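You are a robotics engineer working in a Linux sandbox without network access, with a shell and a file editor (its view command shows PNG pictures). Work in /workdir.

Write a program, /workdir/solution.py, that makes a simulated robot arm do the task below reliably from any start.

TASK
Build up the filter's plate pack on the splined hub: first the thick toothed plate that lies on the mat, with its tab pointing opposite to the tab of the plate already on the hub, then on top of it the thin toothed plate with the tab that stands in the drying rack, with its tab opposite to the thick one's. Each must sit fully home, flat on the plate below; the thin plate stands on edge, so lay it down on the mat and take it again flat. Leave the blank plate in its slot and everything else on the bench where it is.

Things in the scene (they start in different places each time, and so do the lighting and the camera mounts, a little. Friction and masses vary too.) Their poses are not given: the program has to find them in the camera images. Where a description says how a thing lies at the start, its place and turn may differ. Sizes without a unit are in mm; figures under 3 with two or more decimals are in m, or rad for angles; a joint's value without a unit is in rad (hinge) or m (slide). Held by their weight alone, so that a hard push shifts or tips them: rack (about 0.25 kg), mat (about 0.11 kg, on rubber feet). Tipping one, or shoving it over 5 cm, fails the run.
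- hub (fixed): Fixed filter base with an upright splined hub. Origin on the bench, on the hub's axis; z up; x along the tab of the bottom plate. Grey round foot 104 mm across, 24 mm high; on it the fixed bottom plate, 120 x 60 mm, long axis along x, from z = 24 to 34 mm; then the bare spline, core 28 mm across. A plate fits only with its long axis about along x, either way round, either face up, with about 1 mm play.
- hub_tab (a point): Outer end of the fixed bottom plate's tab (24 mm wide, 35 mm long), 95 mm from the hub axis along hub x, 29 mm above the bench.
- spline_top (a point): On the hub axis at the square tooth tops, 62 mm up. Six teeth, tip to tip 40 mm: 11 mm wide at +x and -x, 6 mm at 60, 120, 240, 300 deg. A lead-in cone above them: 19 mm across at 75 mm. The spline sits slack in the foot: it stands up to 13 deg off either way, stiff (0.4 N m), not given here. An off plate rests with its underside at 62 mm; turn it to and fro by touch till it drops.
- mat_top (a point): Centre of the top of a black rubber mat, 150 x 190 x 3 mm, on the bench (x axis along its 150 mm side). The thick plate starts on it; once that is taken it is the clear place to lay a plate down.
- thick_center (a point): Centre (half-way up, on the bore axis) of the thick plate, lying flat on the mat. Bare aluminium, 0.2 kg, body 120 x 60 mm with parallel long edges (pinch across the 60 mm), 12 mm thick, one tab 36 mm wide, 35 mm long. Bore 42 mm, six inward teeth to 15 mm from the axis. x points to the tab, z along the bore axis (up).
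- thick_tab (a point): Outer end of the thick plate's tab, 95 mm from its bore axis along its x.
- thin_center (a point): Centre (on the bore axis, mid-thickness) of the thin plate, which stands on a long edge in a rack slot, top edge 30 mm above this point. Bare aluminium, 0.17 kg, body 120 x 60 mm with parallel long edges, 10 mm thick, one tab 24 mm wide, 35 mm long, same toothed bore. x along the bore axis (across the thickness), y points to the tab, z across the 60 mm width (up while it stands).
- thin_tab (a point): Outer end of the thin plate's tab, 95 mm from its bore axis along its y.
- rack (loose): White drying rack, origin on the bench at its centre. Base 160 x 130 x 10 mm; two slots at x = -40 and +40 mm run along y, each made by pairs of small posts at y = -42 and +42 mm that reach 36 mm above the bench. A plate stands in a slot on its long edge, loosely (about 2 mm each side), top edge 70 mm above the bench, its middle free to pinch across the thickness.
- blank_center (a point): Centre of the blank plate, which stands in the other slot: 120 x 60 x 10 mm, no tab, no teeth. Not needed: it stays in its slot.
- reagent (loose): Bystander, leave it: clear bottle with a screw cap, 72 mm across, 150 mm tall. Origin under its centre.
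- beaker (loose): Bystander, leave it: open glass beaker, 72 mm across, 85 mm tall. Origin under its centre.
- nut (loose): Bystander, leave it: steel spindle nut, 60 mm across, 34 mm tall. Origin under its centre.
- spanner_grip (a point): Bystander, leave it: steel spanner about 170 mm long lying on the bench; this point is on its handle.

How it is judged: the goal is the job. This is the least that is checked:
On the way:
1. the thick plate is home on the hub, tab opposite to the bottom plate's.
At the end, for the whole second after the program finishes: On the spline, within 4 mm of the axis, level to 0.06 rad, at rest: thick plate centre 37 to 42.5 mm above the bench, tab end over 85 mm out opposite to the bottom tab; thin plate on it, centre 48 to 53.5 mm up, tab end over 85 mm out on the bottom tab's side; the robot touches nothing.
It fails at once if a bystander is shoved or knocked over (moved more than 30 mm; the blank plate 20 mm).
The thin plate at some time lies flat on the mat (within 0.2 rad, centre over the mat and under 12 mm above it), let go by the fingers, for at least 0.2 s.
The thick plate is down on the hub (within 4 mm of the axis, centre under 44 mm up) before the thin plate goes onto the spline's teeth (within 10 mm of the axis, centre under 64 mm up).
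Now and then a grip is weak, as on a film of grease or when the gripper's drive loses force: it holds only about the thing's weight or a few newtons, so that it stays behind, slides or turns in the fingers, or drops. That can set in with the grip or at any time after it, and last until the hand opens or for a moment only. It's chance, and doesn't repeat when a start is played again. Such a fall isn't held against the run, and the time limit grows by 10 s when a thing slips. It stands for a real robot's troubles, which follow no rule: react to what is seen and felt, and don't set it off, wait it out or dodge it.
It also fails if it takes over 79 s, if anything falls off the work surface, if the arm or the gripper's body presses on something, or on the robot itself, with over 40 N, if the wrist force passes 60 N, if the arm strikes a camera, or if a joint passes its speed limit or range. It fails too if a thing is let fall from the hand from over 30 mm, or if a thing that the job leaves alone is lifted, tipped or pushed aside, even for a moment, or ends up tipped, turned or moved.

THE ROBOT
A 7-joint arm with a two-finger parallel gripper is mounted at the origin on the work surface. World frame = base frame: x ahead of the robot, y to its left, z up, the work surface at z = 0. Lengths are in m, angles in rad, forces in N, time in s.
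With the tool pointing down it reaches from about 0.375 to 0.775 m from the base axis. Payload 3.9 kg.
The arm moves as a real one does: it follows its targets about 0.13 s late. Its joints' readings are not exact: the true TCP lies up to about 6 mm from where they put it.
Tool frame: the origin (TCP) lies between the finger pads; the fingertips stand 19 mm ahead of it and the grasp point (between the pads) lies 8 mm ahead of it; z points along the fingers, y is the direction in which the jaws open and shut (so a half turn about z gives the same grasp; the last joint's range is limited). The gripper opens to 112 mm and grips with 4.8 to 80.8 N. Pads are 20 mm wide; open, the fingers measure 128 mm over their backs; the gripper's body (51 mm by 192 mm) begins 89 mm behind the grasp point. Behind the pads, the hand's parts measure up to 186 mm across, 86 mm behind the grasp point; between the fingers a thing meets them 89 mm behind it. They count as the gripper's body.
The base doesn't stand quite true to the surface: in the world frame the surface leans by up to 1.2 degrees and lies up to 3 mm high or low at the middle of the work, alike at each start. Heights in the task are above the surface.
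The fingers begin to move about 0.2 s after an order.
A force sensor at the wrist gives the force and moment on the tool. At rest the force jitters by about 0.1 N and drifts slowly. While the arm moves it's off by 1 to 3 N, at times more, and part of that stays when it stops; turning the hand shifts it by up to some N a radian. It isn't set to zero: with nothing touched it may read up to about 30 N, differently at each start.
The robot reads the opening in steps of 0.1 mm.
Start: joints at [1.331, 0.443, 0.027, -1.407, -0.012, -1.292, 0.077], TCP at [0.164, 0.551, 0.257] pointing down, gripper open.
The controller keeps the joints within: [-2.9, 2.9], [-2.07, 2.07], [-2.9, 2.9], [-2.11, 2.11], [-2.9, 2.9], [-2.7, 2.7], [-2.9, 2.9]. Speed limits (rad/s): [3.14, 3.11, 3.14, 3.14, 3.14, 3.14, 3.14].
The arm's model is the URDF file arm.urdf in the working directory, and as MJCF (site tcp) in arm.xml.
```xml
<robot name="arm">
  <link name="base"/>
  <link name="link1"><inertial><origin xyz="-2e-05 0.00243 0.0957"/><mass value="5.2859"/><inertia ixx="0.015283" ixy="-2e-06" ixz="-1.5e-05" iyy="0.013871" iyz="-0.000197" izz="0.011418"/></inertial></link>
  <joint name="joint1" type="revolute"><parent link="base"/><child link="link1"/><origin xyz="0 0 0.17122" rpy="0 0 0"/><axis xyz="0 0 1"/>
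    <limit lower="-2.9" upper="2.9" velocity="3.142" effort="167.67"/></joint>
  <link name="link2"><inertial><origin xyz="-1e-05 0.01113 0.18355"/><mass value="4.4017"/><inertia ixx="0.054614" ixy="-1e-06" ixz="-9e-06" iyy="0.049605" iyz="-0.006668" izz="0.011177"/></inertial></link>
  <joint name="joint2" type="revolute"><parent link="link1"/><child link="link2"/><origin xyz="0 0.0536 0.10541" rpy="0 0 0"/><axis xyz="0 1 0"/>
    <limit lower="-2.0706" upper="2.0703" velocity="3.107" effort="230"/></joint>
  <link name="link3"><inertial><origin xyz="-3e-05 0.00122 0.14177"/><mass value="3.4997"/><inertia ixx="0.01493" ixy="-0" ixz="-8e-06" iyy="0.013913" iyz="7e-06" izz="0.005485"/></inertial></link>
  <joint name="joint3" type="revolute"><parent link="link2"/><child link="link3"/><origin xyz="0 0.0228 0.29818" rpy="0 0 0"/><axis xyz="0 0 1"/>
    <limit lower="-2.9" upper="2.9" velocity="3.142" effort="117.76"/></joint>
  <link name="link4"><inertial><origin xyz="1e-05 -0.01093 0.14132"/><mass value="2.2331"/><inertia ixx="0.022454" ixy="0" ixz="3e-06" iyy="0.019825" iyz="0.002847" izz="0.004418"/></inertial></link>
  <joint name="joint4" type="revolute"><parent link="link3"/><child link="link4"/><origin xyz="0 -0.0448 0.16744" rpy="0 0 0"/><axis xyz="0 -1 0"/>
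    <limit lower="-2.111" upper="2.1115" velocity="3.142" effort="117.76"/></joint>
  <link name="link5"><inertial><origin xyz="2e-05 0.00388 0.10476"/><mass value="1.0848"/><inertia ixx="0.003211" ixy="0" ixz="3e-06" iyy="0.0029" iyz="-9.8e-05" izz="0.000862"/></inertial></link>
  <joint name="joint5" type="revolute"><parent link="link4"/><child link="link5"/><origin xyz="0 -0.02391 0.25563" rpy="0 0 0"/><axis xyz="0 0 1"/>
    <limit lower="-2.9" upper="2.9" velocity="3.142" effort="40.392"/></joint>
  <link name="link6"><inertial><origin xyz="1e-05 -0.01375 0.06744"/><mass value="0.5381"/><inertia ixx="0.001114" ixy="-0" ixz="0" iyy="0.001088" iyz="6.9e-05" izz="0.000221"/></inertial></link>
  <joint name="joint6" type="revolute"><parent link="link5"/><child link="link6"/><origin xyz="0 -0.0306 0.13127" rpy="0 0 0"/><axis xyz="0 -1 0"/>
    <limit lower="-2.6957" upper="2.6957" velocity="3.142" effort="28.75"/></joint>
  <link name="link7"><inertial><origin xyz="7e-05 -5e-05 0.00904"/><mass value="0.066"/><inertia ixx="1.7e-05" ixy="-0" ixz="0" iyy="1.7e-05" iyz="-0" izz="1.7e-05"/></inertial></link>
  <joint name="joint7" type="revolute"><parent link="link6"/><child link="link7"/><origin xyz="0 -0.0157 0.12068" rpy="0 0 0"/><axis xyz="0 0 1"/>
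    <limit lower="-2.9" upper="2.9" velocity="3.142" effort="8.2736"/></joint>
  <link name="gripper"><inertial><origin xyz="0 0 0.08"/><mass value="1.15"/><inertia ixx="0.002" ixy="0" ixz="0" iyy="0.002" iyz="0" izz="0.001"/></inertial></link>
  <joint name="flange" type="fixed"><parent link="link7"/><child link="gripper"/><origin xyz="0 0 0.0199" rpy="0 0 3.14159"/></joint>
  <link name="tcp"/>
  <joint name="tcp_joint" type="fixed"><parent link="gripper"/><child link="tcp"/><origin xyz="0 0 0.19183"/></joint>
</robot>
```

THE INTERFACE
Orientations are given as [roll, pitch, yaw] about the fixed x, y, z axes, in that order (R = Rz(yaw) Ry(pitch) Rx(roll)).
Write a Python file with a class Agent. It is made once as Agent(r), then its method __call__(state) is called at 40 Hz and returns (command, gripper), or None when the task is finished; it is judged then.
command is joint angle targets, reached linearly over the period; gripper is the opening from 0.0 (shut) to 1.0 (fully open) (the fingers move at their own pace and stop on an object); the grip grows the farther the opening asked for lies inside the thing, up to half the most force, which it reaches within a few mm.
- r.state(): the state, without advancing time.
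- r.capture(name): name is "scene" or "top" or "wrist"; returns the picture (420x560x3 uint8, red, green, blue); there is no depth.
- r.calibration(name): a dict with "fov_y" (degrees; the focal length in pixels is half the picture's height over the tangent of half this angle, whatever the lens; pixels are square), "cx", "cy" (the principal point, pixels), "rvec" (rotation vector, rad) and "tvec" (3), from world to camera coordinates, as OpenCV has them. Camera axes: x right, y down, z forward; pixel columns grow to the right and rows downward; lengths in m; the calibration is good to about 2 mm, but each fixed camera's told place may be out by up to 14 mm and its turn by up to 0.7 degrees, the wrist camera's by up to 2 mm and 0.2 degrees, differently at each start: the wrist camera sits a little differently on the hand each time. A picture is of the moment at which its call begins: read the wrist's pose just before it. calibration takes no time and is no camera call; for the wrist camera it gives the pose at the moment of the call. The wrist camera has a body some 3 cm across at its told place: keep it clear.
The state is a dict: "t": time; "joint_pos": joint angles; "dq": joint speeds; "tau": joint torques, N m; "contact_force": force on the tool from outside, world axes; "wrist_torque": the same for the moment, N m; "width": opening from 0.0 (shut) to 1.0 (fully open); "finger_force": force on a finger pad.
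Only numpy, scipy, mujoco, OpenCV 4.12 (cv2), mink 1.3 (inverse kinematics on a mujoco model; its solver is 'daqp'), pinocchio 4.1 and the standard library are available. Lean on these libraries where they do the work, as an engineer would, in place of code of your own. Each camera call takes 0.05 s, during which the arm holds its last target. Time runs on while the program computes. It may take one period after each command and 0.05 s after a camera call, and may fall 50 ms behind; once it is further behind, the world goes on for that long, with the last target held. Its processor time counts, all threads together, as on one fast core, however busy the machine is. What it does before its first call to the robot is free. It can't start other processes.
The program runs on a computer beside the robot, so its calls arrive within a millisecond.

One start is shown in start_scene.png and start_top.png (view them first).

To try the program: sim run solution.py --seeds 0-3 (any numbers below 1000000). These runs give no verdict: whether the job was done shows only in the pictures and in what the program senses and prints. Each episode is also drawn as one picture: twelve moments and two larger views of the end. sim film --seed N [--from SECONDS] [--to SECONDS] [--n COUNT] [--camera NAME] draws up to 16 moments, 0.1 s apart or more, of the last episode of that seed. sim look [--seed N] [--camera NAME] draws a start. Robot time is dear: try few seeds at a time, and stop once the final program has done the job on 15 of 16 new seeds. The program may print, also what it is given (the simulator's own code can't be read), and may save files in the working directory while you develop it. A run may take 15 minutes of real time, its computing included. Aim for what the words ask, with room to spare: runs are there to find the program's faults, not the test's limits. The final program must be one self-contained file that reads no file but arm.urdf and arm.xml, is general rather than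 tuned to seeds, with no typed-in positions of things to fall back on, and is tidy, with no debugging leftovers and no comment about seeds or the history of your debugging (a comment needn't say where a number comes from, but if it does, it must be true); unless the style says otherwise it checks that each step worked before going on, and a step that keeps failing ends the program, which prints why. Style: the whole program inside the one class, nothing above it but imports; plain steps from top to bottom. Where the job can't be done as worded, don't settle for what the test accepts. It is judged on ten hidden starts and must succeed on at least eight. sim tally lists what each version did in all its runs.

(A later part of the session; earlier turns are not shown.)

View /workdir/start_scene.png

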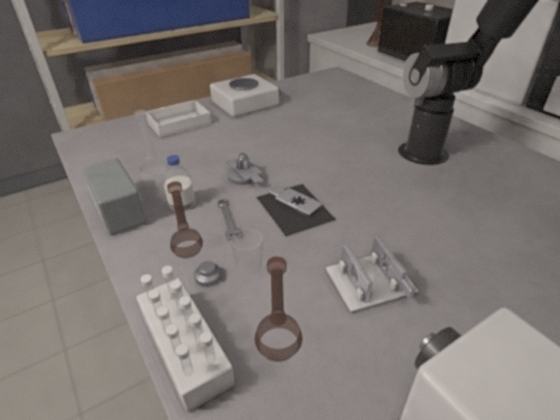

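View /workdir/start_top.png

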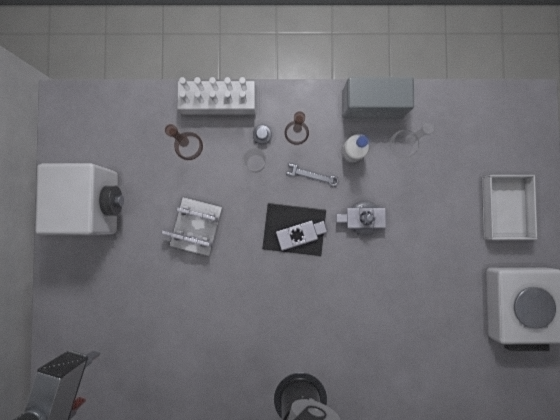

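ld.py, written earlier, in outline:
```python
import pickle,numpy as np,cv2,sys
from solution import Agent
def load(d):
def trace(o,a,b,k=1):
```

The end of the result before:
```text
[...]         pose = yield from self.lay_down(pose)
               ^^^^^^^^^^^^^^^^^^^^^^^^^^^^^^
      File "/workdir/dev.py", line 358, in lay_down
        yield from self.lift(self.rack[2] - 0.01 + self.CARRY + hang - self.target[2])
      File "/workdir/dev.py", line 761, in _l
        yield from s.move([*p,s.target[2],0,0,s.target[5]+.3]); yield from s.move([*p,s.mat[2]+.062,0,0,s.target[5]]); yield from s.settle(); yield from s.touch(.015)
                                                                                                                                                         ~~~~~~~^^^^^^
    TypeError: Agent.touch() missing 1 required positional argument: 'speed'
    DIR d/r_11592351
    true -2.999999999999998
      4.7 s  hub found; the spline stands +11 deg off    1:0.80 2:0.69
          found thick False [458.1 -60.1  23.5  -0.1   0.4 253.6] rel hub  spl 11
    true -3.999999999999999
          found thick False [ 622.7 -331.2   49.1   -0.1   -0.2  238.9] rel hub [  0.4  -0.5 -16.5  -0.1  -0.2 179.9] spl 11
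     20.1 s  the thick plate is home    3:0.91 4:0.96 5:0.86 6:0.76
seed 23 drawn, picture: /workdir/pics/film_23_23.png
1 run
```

```bash
cd /workdir; cat > matchk.py <<'E'
from ld import *
for d in sys.argv[1:]:
    o=load(d);v0=o['view'][0][1];v0['image']=v0['image'].astype(np.float32)
    turns=np.radians(np.arange(0,180,5))
    m,_=A.search(v0,A.mat_edges,[.53,0,.003],[.24,.54],.003,turns);r,_=A.search(v0,A.rack_edges,[.53,0,.01],[.24,.54],.003,turns,[(m,.12)])
    print(d)
    for t,v,h in o['view'][1:]:
        v['image']=v['image'].astype(np.float32)
        for n,c,e in(('mat',m,A.mat_edges),('rack',r,A.rack_edges[A.rack_edges[:,2]==0])):
          if np.hypot(*(h-c)[:2])<.1:
            p,_=A.search(v,e,c+[0,0,.003,0,0,0],.045,.002,A.fan(c[5],8,2));p,s=A.refine(v,e,p);print('  ',n,v['id'],round(t,1),p*[1e3,1e3,1e3,57.3,57.3,57.3],round(s,2))
E
python matchk.py 2261067 3995948; python ld.py 2261067 30.3 35 4
```

```text
2261067
   rack 3 5.7 [ 533.53 -396.01   12.63    0.19   -0.22  167.74] 0.93
   mat 4 7.5 [625.17  67.62   4.35   0.16  -0.63 174.19] 0.98
   mat 5 8.9 [624.21  67.74   4.9    0.23  -0.34 174.16] 0.98
   mat 6 12.5 [629.69  70.53   5.43  -0.13   0.12 174.43] 0.95
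   rack 9 23.1 [ 533.51 -395.99   12.66    0.19   -0.17  167.73] 0.93
   rack 10 24.6 [ 533.28 -395.     12.69    0.19   -0.1   167.77] 0.94
   mat 11 35.5 [630.67  71.72   4.51   0.1   -0.39 174.38] 0.93
   mat 12 39.1 [641.42  73.27   4.06  -0.15  -0.14 174.49] 0.98
   rack 15 49.1 [ 532.58 -395.77   12.58    0.16   -0.26  167.62] 0.97
   mat 16 50.9 [642.64  71.96   4.19   0.17  -0.51 174.53] 0.96
3995948
   rack 3 7.0 [499.15 306.39  12.96   0.03   0.17   6.69] 0.89
   mat 4 8.5 [502.83   6.52   7.7   -0.03  -0.49 176.99] 0.94
   mat 5 10.2 [502.35   7.95   7.45   0.58  -0.58 176.95] 0.93
   mat 6 13.9 [511.88   9.29   7.4   -0.01  -0.09 177.66] 0.97
   rack 9 24.9 [499.2  306.38  12.78   0.03   0.28   6.73] 0.89
   rack 10 26.4 [498.47 306.16  13.22   0.29   0.47   6.62] 0.96
   mat 11 36.9 [512.77   7.83   7.48   0.02  -0.73 177.72] 0.93
   mat 12 40.7 [514.94  12.53   7.93   0.07  -0.57 177.53] 0.96
   rack 15 50.3 [498.42 306.22  12.66   0.05   0.29   6.62] 0.94
   mat 16 51.8 [515.18  11.82   7.35   0.03  -0.41 177.56] 0.98
30.30 [633.88  68.44  77.47] 96.3 err [0.49 0.25 3.62] F [0. 0. 0.] M [0. 0. 0.] w 0 9.7 ff 40.3
30.40 [633.88  68.44  75.84] 96.3 err [0.93 0.35 5.32] F [ 0.09 -0.14 -0.1 ] M [0.02 0.02 0.  ] w 0 9.7 ff 40.3
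30.50 [633.88  68.44  74.2 ] 96.3 err [1.39 0.45 6.73] F [-0.12  0.1   0.43] M [ 0.   -0.01  0.01] w 0 9.7 ff 40.3
30.60 [633.88  68.44  72.57] 96.3 err [1.12 0.42 5.9 ] F [-0.   -0.28 -0.19] M [ 0.01 -0.    0.01] w 0 9.7 ff 40.3
30.70 [633.88  68.44  70.94] 96.3 err [0.55 0.33 4.36] F [ 0.13 -0.    0.19] M [ 0.02  0.02 -0.  ] w 0 9.7 ff 40.3
30.80 [633.88  68.44  69.3 ] 96.3 err [0.24 0.28 3.32] F [-0.07  0.23  0.02] M [-0.    0.01  0.01] w 0 9.7 ff 40.3
30.90 [633.88  68.44  67.67] 96.3 err [0.1  0.27 2.81] F [-0.14 -0.19  0.4 ] M [0.02 0.01 0.01] w 0 9.7 ff 40.3
31.00 [633.88  68.44  66.03] 96.3 err [0.04 0.29 2.58] F [-0.13 -0.24  0.16] M [0.01 0.02 0.01] w 0 9.7 ff 40.3
31.10 [633.88  68.44  64.4 ] 96.3 err [0.02 0.3  2.49] F [-0.39  0.49 -0.16] M [ 0.01 -0.    0.  ] w 0 9.7 ff 40.3
31.20 [633.88  68.44  62.77] 96.3 err [0.   0.32 2.44] F [ 0.01 -0.1   0.32] M [0.01 0.   0.01] w 0 9.7 ff 40.3
31.30 [633.88  68.44  61.13] 96.3 err [-0.    0.34  2.43] F [ 0.22 -0.23 -0.21] M [ 0.02 -0.01  0.02] w 0 9.7 ff 40.3
31.40 [633.88  68.44  59.5 ] 96.3 err [-0.01  0.36  2.42] F [0.11 0.08 0.27] M [0.01 0.01 0.01] w 0 9.7 ff 40.3
31.50 [633.88  68.44  57.87] 96.3 err [-0.02  0.38  2.42] F [-0.11 -0.19  0.24] M [ 0.01 -0.   -0.  ] w 0 9.7 ff 40.3
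31.60 [633.88  68.44  56.23] 96.3 err [-0.02  0.4   2.42] F [-0.39 -0.05  0.3 ] M [0.03 0.   0.01] w 0 9.7 ff 40.3
31.70 [633.88  68.44  54.6 ] 96.3 err [-0.02  0.43  2.42] F [-0.52 -0.11  0.07] M [0.   0.01 0.01] w 0 9.7 ff 40.3
31.80 [633.88  68.44  57.85] 96.3 err [ 0.46  0.49 -1.47] F [-2.75 -1.03  8.41] M [ 0.02 -0.21 -0.05] w 0 9.7 ff 40.3
31.90 [633.88  68.44  59.45] 96.3 err [ 0.47  0.49 -3.07] F [-2.98 -1.11  8.97] M [ 0.   -0.2  -0.05] w 0 9.7 ff 40.3
32.00 [633.88  68.44  61.05] 96.3 err [ 0.47  0.49 -4.67] F [-2.83 -1.21  8.56] M [-0.01 -0.27 -0.07] w 0 9.7 ff 40.3
32.10 [633.88  68.44  57.65] 96.3 err [ 0.22  0.43 -1.35] F [ 0.23 -0.37  8.82] M [ 0.2  -0.97 -0.06] w 0 9.7 ff 40.4
32.20 [633.88  68.44  57.65] 96.3 err [ 0.1   0.46 -1.26] F [ 1.67 -0.2   6.18] M [ 0.2  -1.02 -0.07] w 15 9.7 ff 40.4
32.30 [633.88  68.44  57.65] 96.3 err [ 0.09  0.46 -1.26] F [ 1.53 -0.28  6.11] M [ 0.2  -1.02 -0.08] w 23 9.7 ff 40.4
32.40 [633.88  68.44  57.65] 96.3 err [-0.3   0.37 -1.53] F [-1.25 -0.49  0.76] M [ 0.02 -0.01  0.01] w 32 10.8 ff 0.2
32.50 [633.88  68.44  57.65] 96.3 err [-0.59  0.25 -1.65] F [-0.28  0.    1.3 ] M [ 0.03 -0.06 -0.  ] w 41 17.9 ff 0.2
32.60 [633.88  68.44  57.65] 96.3 err [-0.71  0.21 -1.7 ] F [-0.34 -0.07  1.39] M [ 0.03 -0.08  0.  ] w 50 26.6 ff 0.2
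32.70 [633.88  68.44  57.65] 96.3 err [-0.85  0.23 -1.78] F [-0.36 -0.13  1.23] M [ 0.01 -0.08  0.  ] w 59 35.5 ff 0.2
32.80 [633.88  68.44  57.65] 96.3 err [-0.93  0.23 -1.82] F [-0.05 -0.08  1.12] M [ 0.03 -0.09  0.01] w 68 44.2 ff 0.2
32.90 [633.88  68.44  57.65] 96.3 err [-0.94  0.23 -1.67] F [-0.16 -0.1   1.12] M [ 0.03 -0.07  0.  ] w 77 53.1 ff 0.2
33.00 [633.88  68.44  57.65] 96.3 err [-0.7   0.28 -0.92] F [-0.22  0.09  1.16] M [ 0.03 -0.08  0.  ] w 85 62.0 ff 0.2
33.10 [633.88  68.44  57.65] 96.3 err [-0.57  0.31 -0.51] F [-0.34 -0.05  1.22] M [ 0.03 -0.06  0.01] w 94 70.8 ff 0.2
33.20 [633.88  68.44  57.65] 96.3 err [-0.52  0.32 -0.37] F [-0.35 -0.15  0.89] M [ 0.01 -0.07  0.01] w 103 79.7 ff 0.2
33.30 [633.88  68.44  57.65] 96.3 err [-0.52  0.33 -0.34] F [-0.25 -0.17  0.91] M [ 0.01 -0.07  0.  ] w 112 88.5 ff 0.2
33.40 [633.88  68.44  57.65] 96.3 err [-0.52  0.33 -0.35] F [-0.33 -0.05  0.92] M [ 0.01 -0.05  0.  ] w 112 97.4 ff 0.3
33.50 [633.88  68.44  57.65] 96.3 err [-0.49  0.34 -0.32] F [-0.04  0.02  1.51] M [ 0.04 -0.13  0.01] w 112 106.3 ff 0.0
33.60 [633.88  68.44  57.65] 96.3 err [-0.49  0.33 -0.32] F [-0.   -0.02  1.55] M [ 0.02 -0.15  0.  ] w 112 111.3 ff 0.0
33.70 [628.95  67.9   58.89] 96.3 err [ 4.44  0.88 -1.54] F [-0.12  0.01  1.02] M [ 0.02 -0.12  0.01] w 112 112.0 ff 0.0
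33.80 [622.31  67.17  60.56] 96.3 err [10.5   1.5  -1.32] F [0.71 0.77 1.18] M [ 0.06 -0.25  0.01] w 112 112.0 ff 0.0
33.90 [621.95  67.13  63.92] 96.3 err [ 4.19  0.18 -3.58] F [-1.26  0.25  1.69] M [ 0.02 -0.09  0.01] w 112 112.0 ff 0.0
34.00 [621.95  67.13  75.65] 96.3 err [  1.51  -0.38 -12.54] F [-1.1  -0.02  0.62] M [-0.   -0.04 -0.01] w 112 112.0 ff 0.0
34.10 [621.95  67.13  87.38] 96.3 err [ -0.27  -0.97 -17.52] F [0.72 0.46 1.3 ] M [ 0.03 -0.12  0.01] w 112 112.0 ff 0.0
34.20 [621.96  67.07  90.74] 96.3 err [ -1.79  -1.78 -10.47] F [-1.   -0.73  1.45] M [ 0.01 -0.12  0.  ] w 112 112.0 ff 0.0
34.30 [622.17  65.73  92.85] 96.3 err [-0.31 -0.04 -3.62] F [0.04 0.62 2.33] M [ 0.04 -0.2  -0.01] w 112 112.0 ff 0.0
34.40 [622.62  62.8   97.47] 96.3 err [-1.56  3.18 -5.36] F [-0.44 -0.73 -0.  ] M [ 0.   -0.08  0.01] w 112 112.0 ff 0.0
34.50 [623.22  58.71 103.9 ] 96.3 err [-1.81  7.86 -5.64] F [0.36 1.64 1.43] M [ 0.06 -0.17  0.02] w 112 112.0 ff 0.0
34.60 [623.86  54.09 111.15] 96.3 err [-0.76 10.35 -4.82] F [0.33 0.09 1.35] M [ 0.06 -0.22  0.02] w 112 112.0 ff 0.0
34.70 [624.45  49.65 118.12] 96.3 err [-0.15 10.9  -4.53] F [-0.62 -1.01  1.83] M [ 0.04 -0.29  0.02] w 112 112.0 ff 0.0
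34.80 [624.9   46.06 123.75] 96.3 err [ 0.44 10.21 -3.16] F [-0.04 -0.41  1.63] M [ 0.03 -0.38  0.02] w 112 112.0 ff 0.0
34.90 [625.17  43.86 127.19] 96.3 err [ 0.92  8.5  -0.65] F [0.67 0.22 1.43] M [ 0.04 -0.45  0.02] w 112 112.0 ff 0.0
35.00 [625.23  43.35 127.99] 96.3 err [1.27 6.11 2.55] F [ 0.06 -0.34  1.94] M [ 0.03 -0.5   0.02] w 112 112.0 ff 0.0
```

```bash
cd /workdir; python ld.py 2261067 25.2 27.6 2; python ld.py 3995948 27.4 28.9 2
```

```text
25.20 [ 498.05 -371.32   68.67] 77.7 err [-0.57 -1.15  9.67] F [0. 0. 0.] M [0. 0. 0.] w 40 40.1 ff 0.0
25.25 [ 498.05 -371.32   68.67] 77.7 err [-0.69 -0.18  4.46] F [-0.94 -0.08 -0.65] M [0.01 0.01 0.01] w 40 40.1 ff 0.0
25.30 [ 498.05 -371.32   68.67] 77.7 err [-0.67  0.33  1.45] F [-0.21  0.17  0.21] M [ 0.01  0.02 -0.01] w 40 40.1 ff 0.0
25.35 [ 498.05 -371.32   68.67] 77.7 err [-0.46  0.41  0.22] F [-0.56 -0.07  0.67] M [ 0.01  0.   -0.01] w 40 40.1 ff 0.0
25.40 [ 498.05 -371.32   68.67] 77.7 err [-0.14  0.26  0.  ] F [-0.47  0.16  1.08] M [-0.01  0.01 -0.  ] w 40 40.1 ff 0.0
25.45 [ 498.05 -371.32   68.67] 77.7 err [ 0.09  0.12 -0.03] F [-0.47  0.02  1.05] M [-0.02  0.   -0.02] w 40 40.1 ff 0.0
25.50 [ 498.05 -371.32   68.67] 77.7 err [ 0.17  0.07 -0.07] F [-0.51  0.05  1.07] M [-0.    0.02 -0.01] w 0 40.1 ff 0.0
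25.55 [ 498.05 -371.32   68.67] 77.7 err [ 0.17  0.07 -0.11] F [-0.64  0.05  0.97] M [-0.    0.   -0.01] w 0 40.1 ff 0.0
25.60 [ 498.05 -371.32   68.67] 77.7 err [ 0.15  0.08 -0.13] F [-0.53  0.09  0.87] M [ 0.    0.   -0.01] w 0 40.1 ff 0.0
25.65 [ 498.05 -371.32   68.67] 77.7 err [ 0.13  0.09 -0.16] F [-0.65  0.02  1.05] M [ 0.    0.01 -0.02] w 0 40.1 ff 0.0
25.70 [ 498.05 -371.32   68.67] 77.7 err [ 0.12  0.11 -0.18] F [-0.64 -0.07  1.01] M [-0.    0.    0.01] w 0 39.1 ff 0.0
25.75 [ 498.05 -371.32   68.67] 77.7 err [ 0.1   0.1  -0.18] F [-0.67 -0.13  1.  ] M [-0.    0.02 -0.  ] w 0 34.9 ff 0.0
25.80 [ 498.05 -371.32   68.67] 77.7 err [ 0.09  0.11 -0.19] F [-0.62  0.03  0.92] M [-0.01  0.01 -0.03] w 0 29.4 ff 0.0
25.85 [ 498.05 -371.32   68.67] 77.7 err [ 0.08  0.12 -0.2 ] F [-0.51 -0.08  1.02] M [-0.02  0.01 -0.02] w 0 23.5 ff 0.0
25.90 [ 498.05 -371.32   68.67] 77.7 err [ 0.07  0.12 -0.2 ] F [-0.6  -0.11  0.84] M [-0.01  0.02 -0.  ] w 0 17.3 ff 0.0
25.95 [ 498.05 -371.32   68.67] 77.7 err [ 0.07  0.13 -0.21] F [-0.26 -0.25  0.78] M [ 0.01  0.09 -0.  ] w 0 11.1 ff 0.5
26.00 [ 498.05 -371.32   68.67] 77.7 err [ 0.09  0.13 -0.23] F [-0.55 -0.22 -0.38] M [-0.02 -0.   -0.01] w 0 9.7 ff 40.3
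26.05 [ 498.05 -371.32   69.92] 77.7 err [ 0.09  0.13 -1.48] F [-0.52 -0.29 -0.42] M [-0.02 -0.   -0.01] w 0 9.7 ff 40.3
26.10 [ 498.05 -371.32   72.42] 77.7 err [ 0.08  0.12 -3.99] F [-0.65 -0.29 -0.45] M [-0.02  0.02 -0.  ] w 0 9.7 ff 40.3
26.15 [ 498.05 -371.32   74.92] 77.7 err [ 0.09  0.13 -6.48] F [-0.73 -0.24 -0.4 ] M [-0.01  0.02 -0.02] w 0 9.7 ff 40.3
26.20 [ 498.05 -371.32   77.42] 77.7 err [ 0.08  0.13 -8.98] F [-0.34 -0.45 -0.67] M [-0.05 -0.02 -0.01] w 0 9.7 ff 40.3
26.25 [ 498.05 -371.32   79.92] 77.7 err [ -0.75   0.68 -11.39] F [-0.59 -0.35 -1.52] M [-0.05 -0.01 -0.01] w 0 9.7 ff 40.3
26.30 [ 498.05 -371.32   82.42] 77.7 err [ -1.98   1.5  -12.92] F [ 0.3   0.03 -2.24] M [-0.07 -0.34  0.02] w 0 9.7 ff 40.3
26.35 [ 498.05 -371.32   84.92] 77.7 err [ -2.52   1.81 -13.21] F [-0.71 -0.21 -1.49] M [-0.02 -0.05  0.01] w 0 9.7 ff 40.3
26.40 [ 498.05 -371.32   87.42] 77.7 err [ -2.36   1.72 -12.48] F [-0.56 -0.13 -1.25] M [-0.01  0.05 -0.02] w 0 9.7 ff 40.3
26.45 [ 498.05 -371.32   89.92] 77.7 err [ -1.82   1.38 -11.37] F [-0.38  0.27 -1.28] M [ 0.    0.01 -0.02] w 0 9.7 ff 40.3
26.50 [ 498.05 -371.32   92.42] 77.7 err [ -1.22   0.98 -10.27] F [-0.56 -0.26 -0.77] M [-0.02  0.   -0.01] w 0 9.7 ff 40.3
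26.55 [ 498.05 -371.32   94.92] 77.7 err [-0.79  0.69 -9.39] F [-0.95  0.08 -0.82] M [-0.04  0.03 -0.  ] w 0 9.7 ff 40.3
26.60 [ 498.05 -371.32   97.42] 77.7 err [-0.51  0.5  -8.77] F [-1.08 -0.22 -0.21] M [-0.    0.01 -0.02] w 0 9.7 ff 40.3
26.65 [ 498.05 -371.32  101.17] 77.7 err [-0.33  0.39 -9.59] F [-0.36  0.15 -0.55] M [-0.02  0.   -0.01] w 0 9.7 ff 40.3
26.70 [ 498.05 -371.32  106.17] 77.7 err [ -0.24   0.33 -11.78] F [-0.53  0.55 -0.88] M [-0.03  0.01 -0.01] w 0 9.7 ff 40.3
26.75 [ 498.05 -371.32  111.17] 77.7 err [ -0.29   0.36 -13.62] F [-0.72  0.05 -1.23] M [-0.03  0.01 -0.02] w 0 9.7 ff 40.3
26.80 [ 498.05 -371.32  116.17] 77.7 err [ -0.33   0.38 -14.71] F [-0.87 -0.36 -1.33] M [-0.02  0.02 -0.02] w 0 9.7 ff 40.3
26.85 [ 498.05 -371.32  121.17] 77.7 err [ -0.24   0.32 -15.13] F [-0.71 -0.77 -1.31] M [-0.01  0.02 -0.01] w 0 9.7 ff 40.3
26.90 [ 498.05 -371.32  126.17] 77.7 err [ -0.08   0.22 -15.13] F [-0.63 -0.47 -1.57] M [-0.    0.01 -0.01] w 0 9.7 ff 40.3
26.95 [ 498.05 -371.32  131.17] 77.7 err [  0.06   0.13 -15.  ] F [-1.11  0.23 -0.96] M [-0.01  0.    0.01] w 0 9.7 ff 40.3
27.00 [ 498.05 -371.32  136.17] 77.7 err [  0.14   0.07 -14.85] F [-0.5  -0.34 -0.98] M [-0.01  0.01 -0.  ] w 0 9.7 ff 40.3
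27.05 [ 498.05 -371.32  141.17] 77.7 err [  0.18   0.05 -14.77] F [-0.54 -0.25 -0.32] M [-0.02  0.01 -0.01] w 0 9.7 ff 40.3
27.10 [ 498.05 -371.32  146.17] 77.7 err [  0.18   0.04 -14.74] F [-1.05  0.27 -0.04] M [-0.02  0.01 -0.02] w 0 9.7 ff 40.3
27.15 [ 497.8  -369.97  146.17] 77.7 err [ 0.43 -1.31 -9.74] F [-0.57 -0.53 -1.16] M [-0.    0.02 -0.03] w 0 9.7 ff 40.3
27.20 [ 497.05 -365.95  146.17] 77.8 err [ 1.28 -5.4  -5.17] F [-0.52 -0.57 -0.28] M [-0.02  0.02 -0.01] w 0 9.7 ff 40.3
27.25 [ 495.83 -359.37  146.17] 78.0 err [  2.53 -11.59  -2.11] F [-1.68 -0.8  -0.43] M [-0.04  0.09 -0.01] w 0 9.7 ff 40.3
27.30 [ 494.15 -350.4   146.17] 78.2 err [  4.99 -19.29   0.35] F [ 1.04 -2.27  0.48] M [-0.23 -0.14 -0.01] w 0 9.7 ff 40.3
27.35 [ 492.07 -339.25  146.17] 78.6 err [  6.05 -26.1    1.38] F [ 0.37 -1.2  -0.34] M [-0.14 -0.   -0.01] w 0 9.7 ff 40.3
27.40 [ 489.63 -326.21  146.17] 79.0 err [  6.4  -32.05   1.11] F [ 0.25 -0.61 -1.3 ] M [-0.12  0.01 -0.01] w 0 9.7 ff 40.3
27.45 [ 486.94 -311.57  146.17] 79.4 err [  7.12 -37.67   0.77] F [-0.6  -1.17 -1.8 ] M [-0.11 -0.01 -0.01] w 0 9.7 ff 40.3
27.50 [ 484.09 -295.65  146.17] 80.0 err [  7.96 -42.7    0.69] F [-0.33 -1.72 -1.31] M [-0.12 -0.01 -0.01] w 0 9.7 ff 40.3
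27.55 [ 481.23 -278.79  146.17] 80.5 err [  8.62 -46.89   0.78] F [-0.7  -1.37 -0.91] M [-0.1   0.02 -0.02] w 0 9.7 ff 40.3
27.60 [ 478.52 -261.29  146.17] 81.2 err [  8.93 -50.13   0.97] F [-1.31 -1.22 -0.45] M [-0.09  0.01 -0.01] w 0 9.7 ff 40.3
27.41 [537.8  321.68  68.78] -83.3 err [ 0.06  0.01 -0.26] F [0. 0. 0.] M [0. 0. 0.] w 0 39.1 ff 0.0
27.46 [537.8  321.68  68.78] -83.3 err [ 0.    0.04 -0.29] F [0.01 0.09 0.1 ] M [ 0.02 -0.   -0.01] w 0 34.9 ff 0.0
27.51 [537.8  321.68  68.78] -83.3 err [-0.03  0.07 -0.31] F [0.04 0.06 0.04] M [ 0.01 -0.   -0.01] w 0 29.4 ff 0.0
27.56 [537.8  321.68  68.78] -83.3 err [-0.06  0.08 -0.32] F [0.05 0.22 0.11] M [ 0.01  0.02 -0.01] w 0 23.5 ff 0.0
27.61 [537.8  321.68  68.78] -83.3 err [-0.08  0.08 -0.34] F [0.16 0.18 0.1 ] M [ 0.01 -0.   -0.01] w 0 17.3 ff 0.0
27.66 [537.8  321.68  68.78] -83.3 err [-0.09  0.08 -0.35] F [0.11 0.08 0.12] M [ 0.02  0.01 -0.02] w 0 11.1 ff 0.0
27.71 [537.8  321.68  68.78] -83.3 err [-0.09  0.1  -0.32] F [0.41 0.26 0.81] M [ 0.01 -0.04 -0.  ] w 0 9.7 ff 40.4
27.76 [537.8  321.68  70.03] -83.3 err [-0.08  0.09 -1.58] F [0.35 0.22 1.3 ] M [ 0.03 -0.05 -0.  ] w 0 9.7 ff 40.4
27.81 [537.8  321.68  72.53] -83.3 err [-0.09  0.09 -4.08] F [0.25 0.2  1.37] M [ 0.03 -0.04 -0.01] w 0 9.7 ff 40.4
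27.86 [537.8  321.68  75.03] -83.3 err [-0.08  0.09 -6.58] F [0.36 0.29 1.31] M [ 0.04 -0.04 -0.01] w 0 9.7 ff 40.4
27.91 [537.8  321.68  77.53] -83.3 err [-0.08  0.09 -9.08] F [0.21 0.27 1.21] M [ 0.05 -0.03 -0.  ] w 0 9.7 ff 40.4
27.96 [537.8  321.68  80.03] -83.3 err [ -0.78  -0.36 -11.36] F [ 0.37 -0.06 -2.57] M [ 0.02 -0.01 -0.01] w 0 9.7 ff 40.4
28.01 [537.8  321.68  82.53] -83.3 err [ -2.02  -1.23 -12.69] F [ 1.49 -0.1  -3.37] M [ 0.04 -0.34  0.01] w 0 9.7 ff 40.4
28.06 [537.8  321.68  85.03] -83.3 err [ -2.53  -1.58 -12.93] F [ 1.11 -0.99 -1.69] M [ 0.01 -0.12  0.01] w 0 9.7 ff 40.4
28.11 [537.8  321.68  87.53] -83.3 err [ -2.41  -1.5  -12.21] F [ 0.87 -0.38 -2.04] M [-0.01  0.01  0.01] w 0 9.7 ff 40.4
28.16 [537.8  321.68  90.03] -83.3 err [ -1.93  -1.17 -11.13] F [ 0.73  0.02 -2.09] M [-0.01 -0.01 -0.01] w 0 9.7 ff 40.4
28.21 [537.8  321.68  92.53] -83.3 err [ -1.35  -0.77 -10.09] F [ 0.43  0.37 -1.44] M [ 0.01 -0.    0.01] w 0 9.7 ff 40.4
28.26 [537.8  321.68  95.03] -83.3 err [-0.92 -0.47 -9.26] F [ 0.2   0.56 -1.66] M [ 0.03 -0.02 -0.01] w 0 9.7 ff 40.4
28.31 [537.8  321.68  97.53] -83.3 err [-0.63 -0.29 -8.67] F [-0.2   0.66 -1.6 ] M [-0.   -0.01  0.  ] w 0 9.7 ff 40.4
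28.36 [537.8  321.68 101.28] -83.3 err [-0.46 -0.17 -9.53] F [-0.18  0.57 -1.37] M [-0.01  0.02  0.01] w 0 9.7 ff 40.4
28.41 [537.8  321.68 106.28] -83.3 err [ -0.38  -0.11 -11.75] F [-0.58  0.93 -2.23] M [ 0.01 -0.01 -0.  ] w 0 9.7 ff 40.4
28.46 [537.8  321.68 111.28] -83.3 err [ -0.42  -0.14 -13.6 ] F [ 0.09  0.5  -2.36] M [ 0.01  0.01 -0.01] w 0 9.7 ff 40.4
28.51 [537.8  321.68 116.28] -83.3 err [ -0.46  -0.17 -14.7 ] F [-0.63  0.56 -1.69] M [0.01 0.01 0.01] w 0 9.7 ff 40.4
28.56 [537.8  321.68 121.28] -83.3 err [ -0.45   0.   -15.13] F [-0.    0.11 -1.84] M [0.01 0.01 0.  ] w 0 9.7 ff 40.4
28.61 [537.8  321.68 126.28] -83.3 err [ -0.36   0.18 -15.16] F [ 0.24  0.48 -1.35] M [ 0.01 -0.   -0.  ] w 0 9.7 ff 40.4
28.66 [537.8  321.68 131.28] -83.3 err [ -0.23   0.29 -15.02] F [ 0.45  0.36 -1.7 ] M [ 0.02 -0.   -0.  ] w 0 9.7 ff 40.4
28.71 [537.8  321.68 136.28] -83.3 err [ -0.14   0.35 -14.89] F [-0.02  0.28 -1.38] M [-0.01  0.    0.01] w 0 9.7 ff 40.4
28.76 [537.8  321.68 141.28] -83.3 err [ -0.1    0.36 -14.79] F [ 0.29  0.57 -2.36] M [-0.01 -0.   -0.01] w 0 9.7 ff 40.4
28.81 [537.8  321.68 146.28] -83.3 err [ -0.09   0.37 -14.76] F [ 0.    0.38 -1.97] M [-0.02 -0.   -0.  ] w 0 9.7 ff 40.4
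28.86 [537.3  320.3  146.28] -83.1 err [ 0.4   1.75 -9.78] F [ 0.45 -0.22 -1.98] M [-0.01  0.   -0.  ] w 0 9.7 ff 40.4
```

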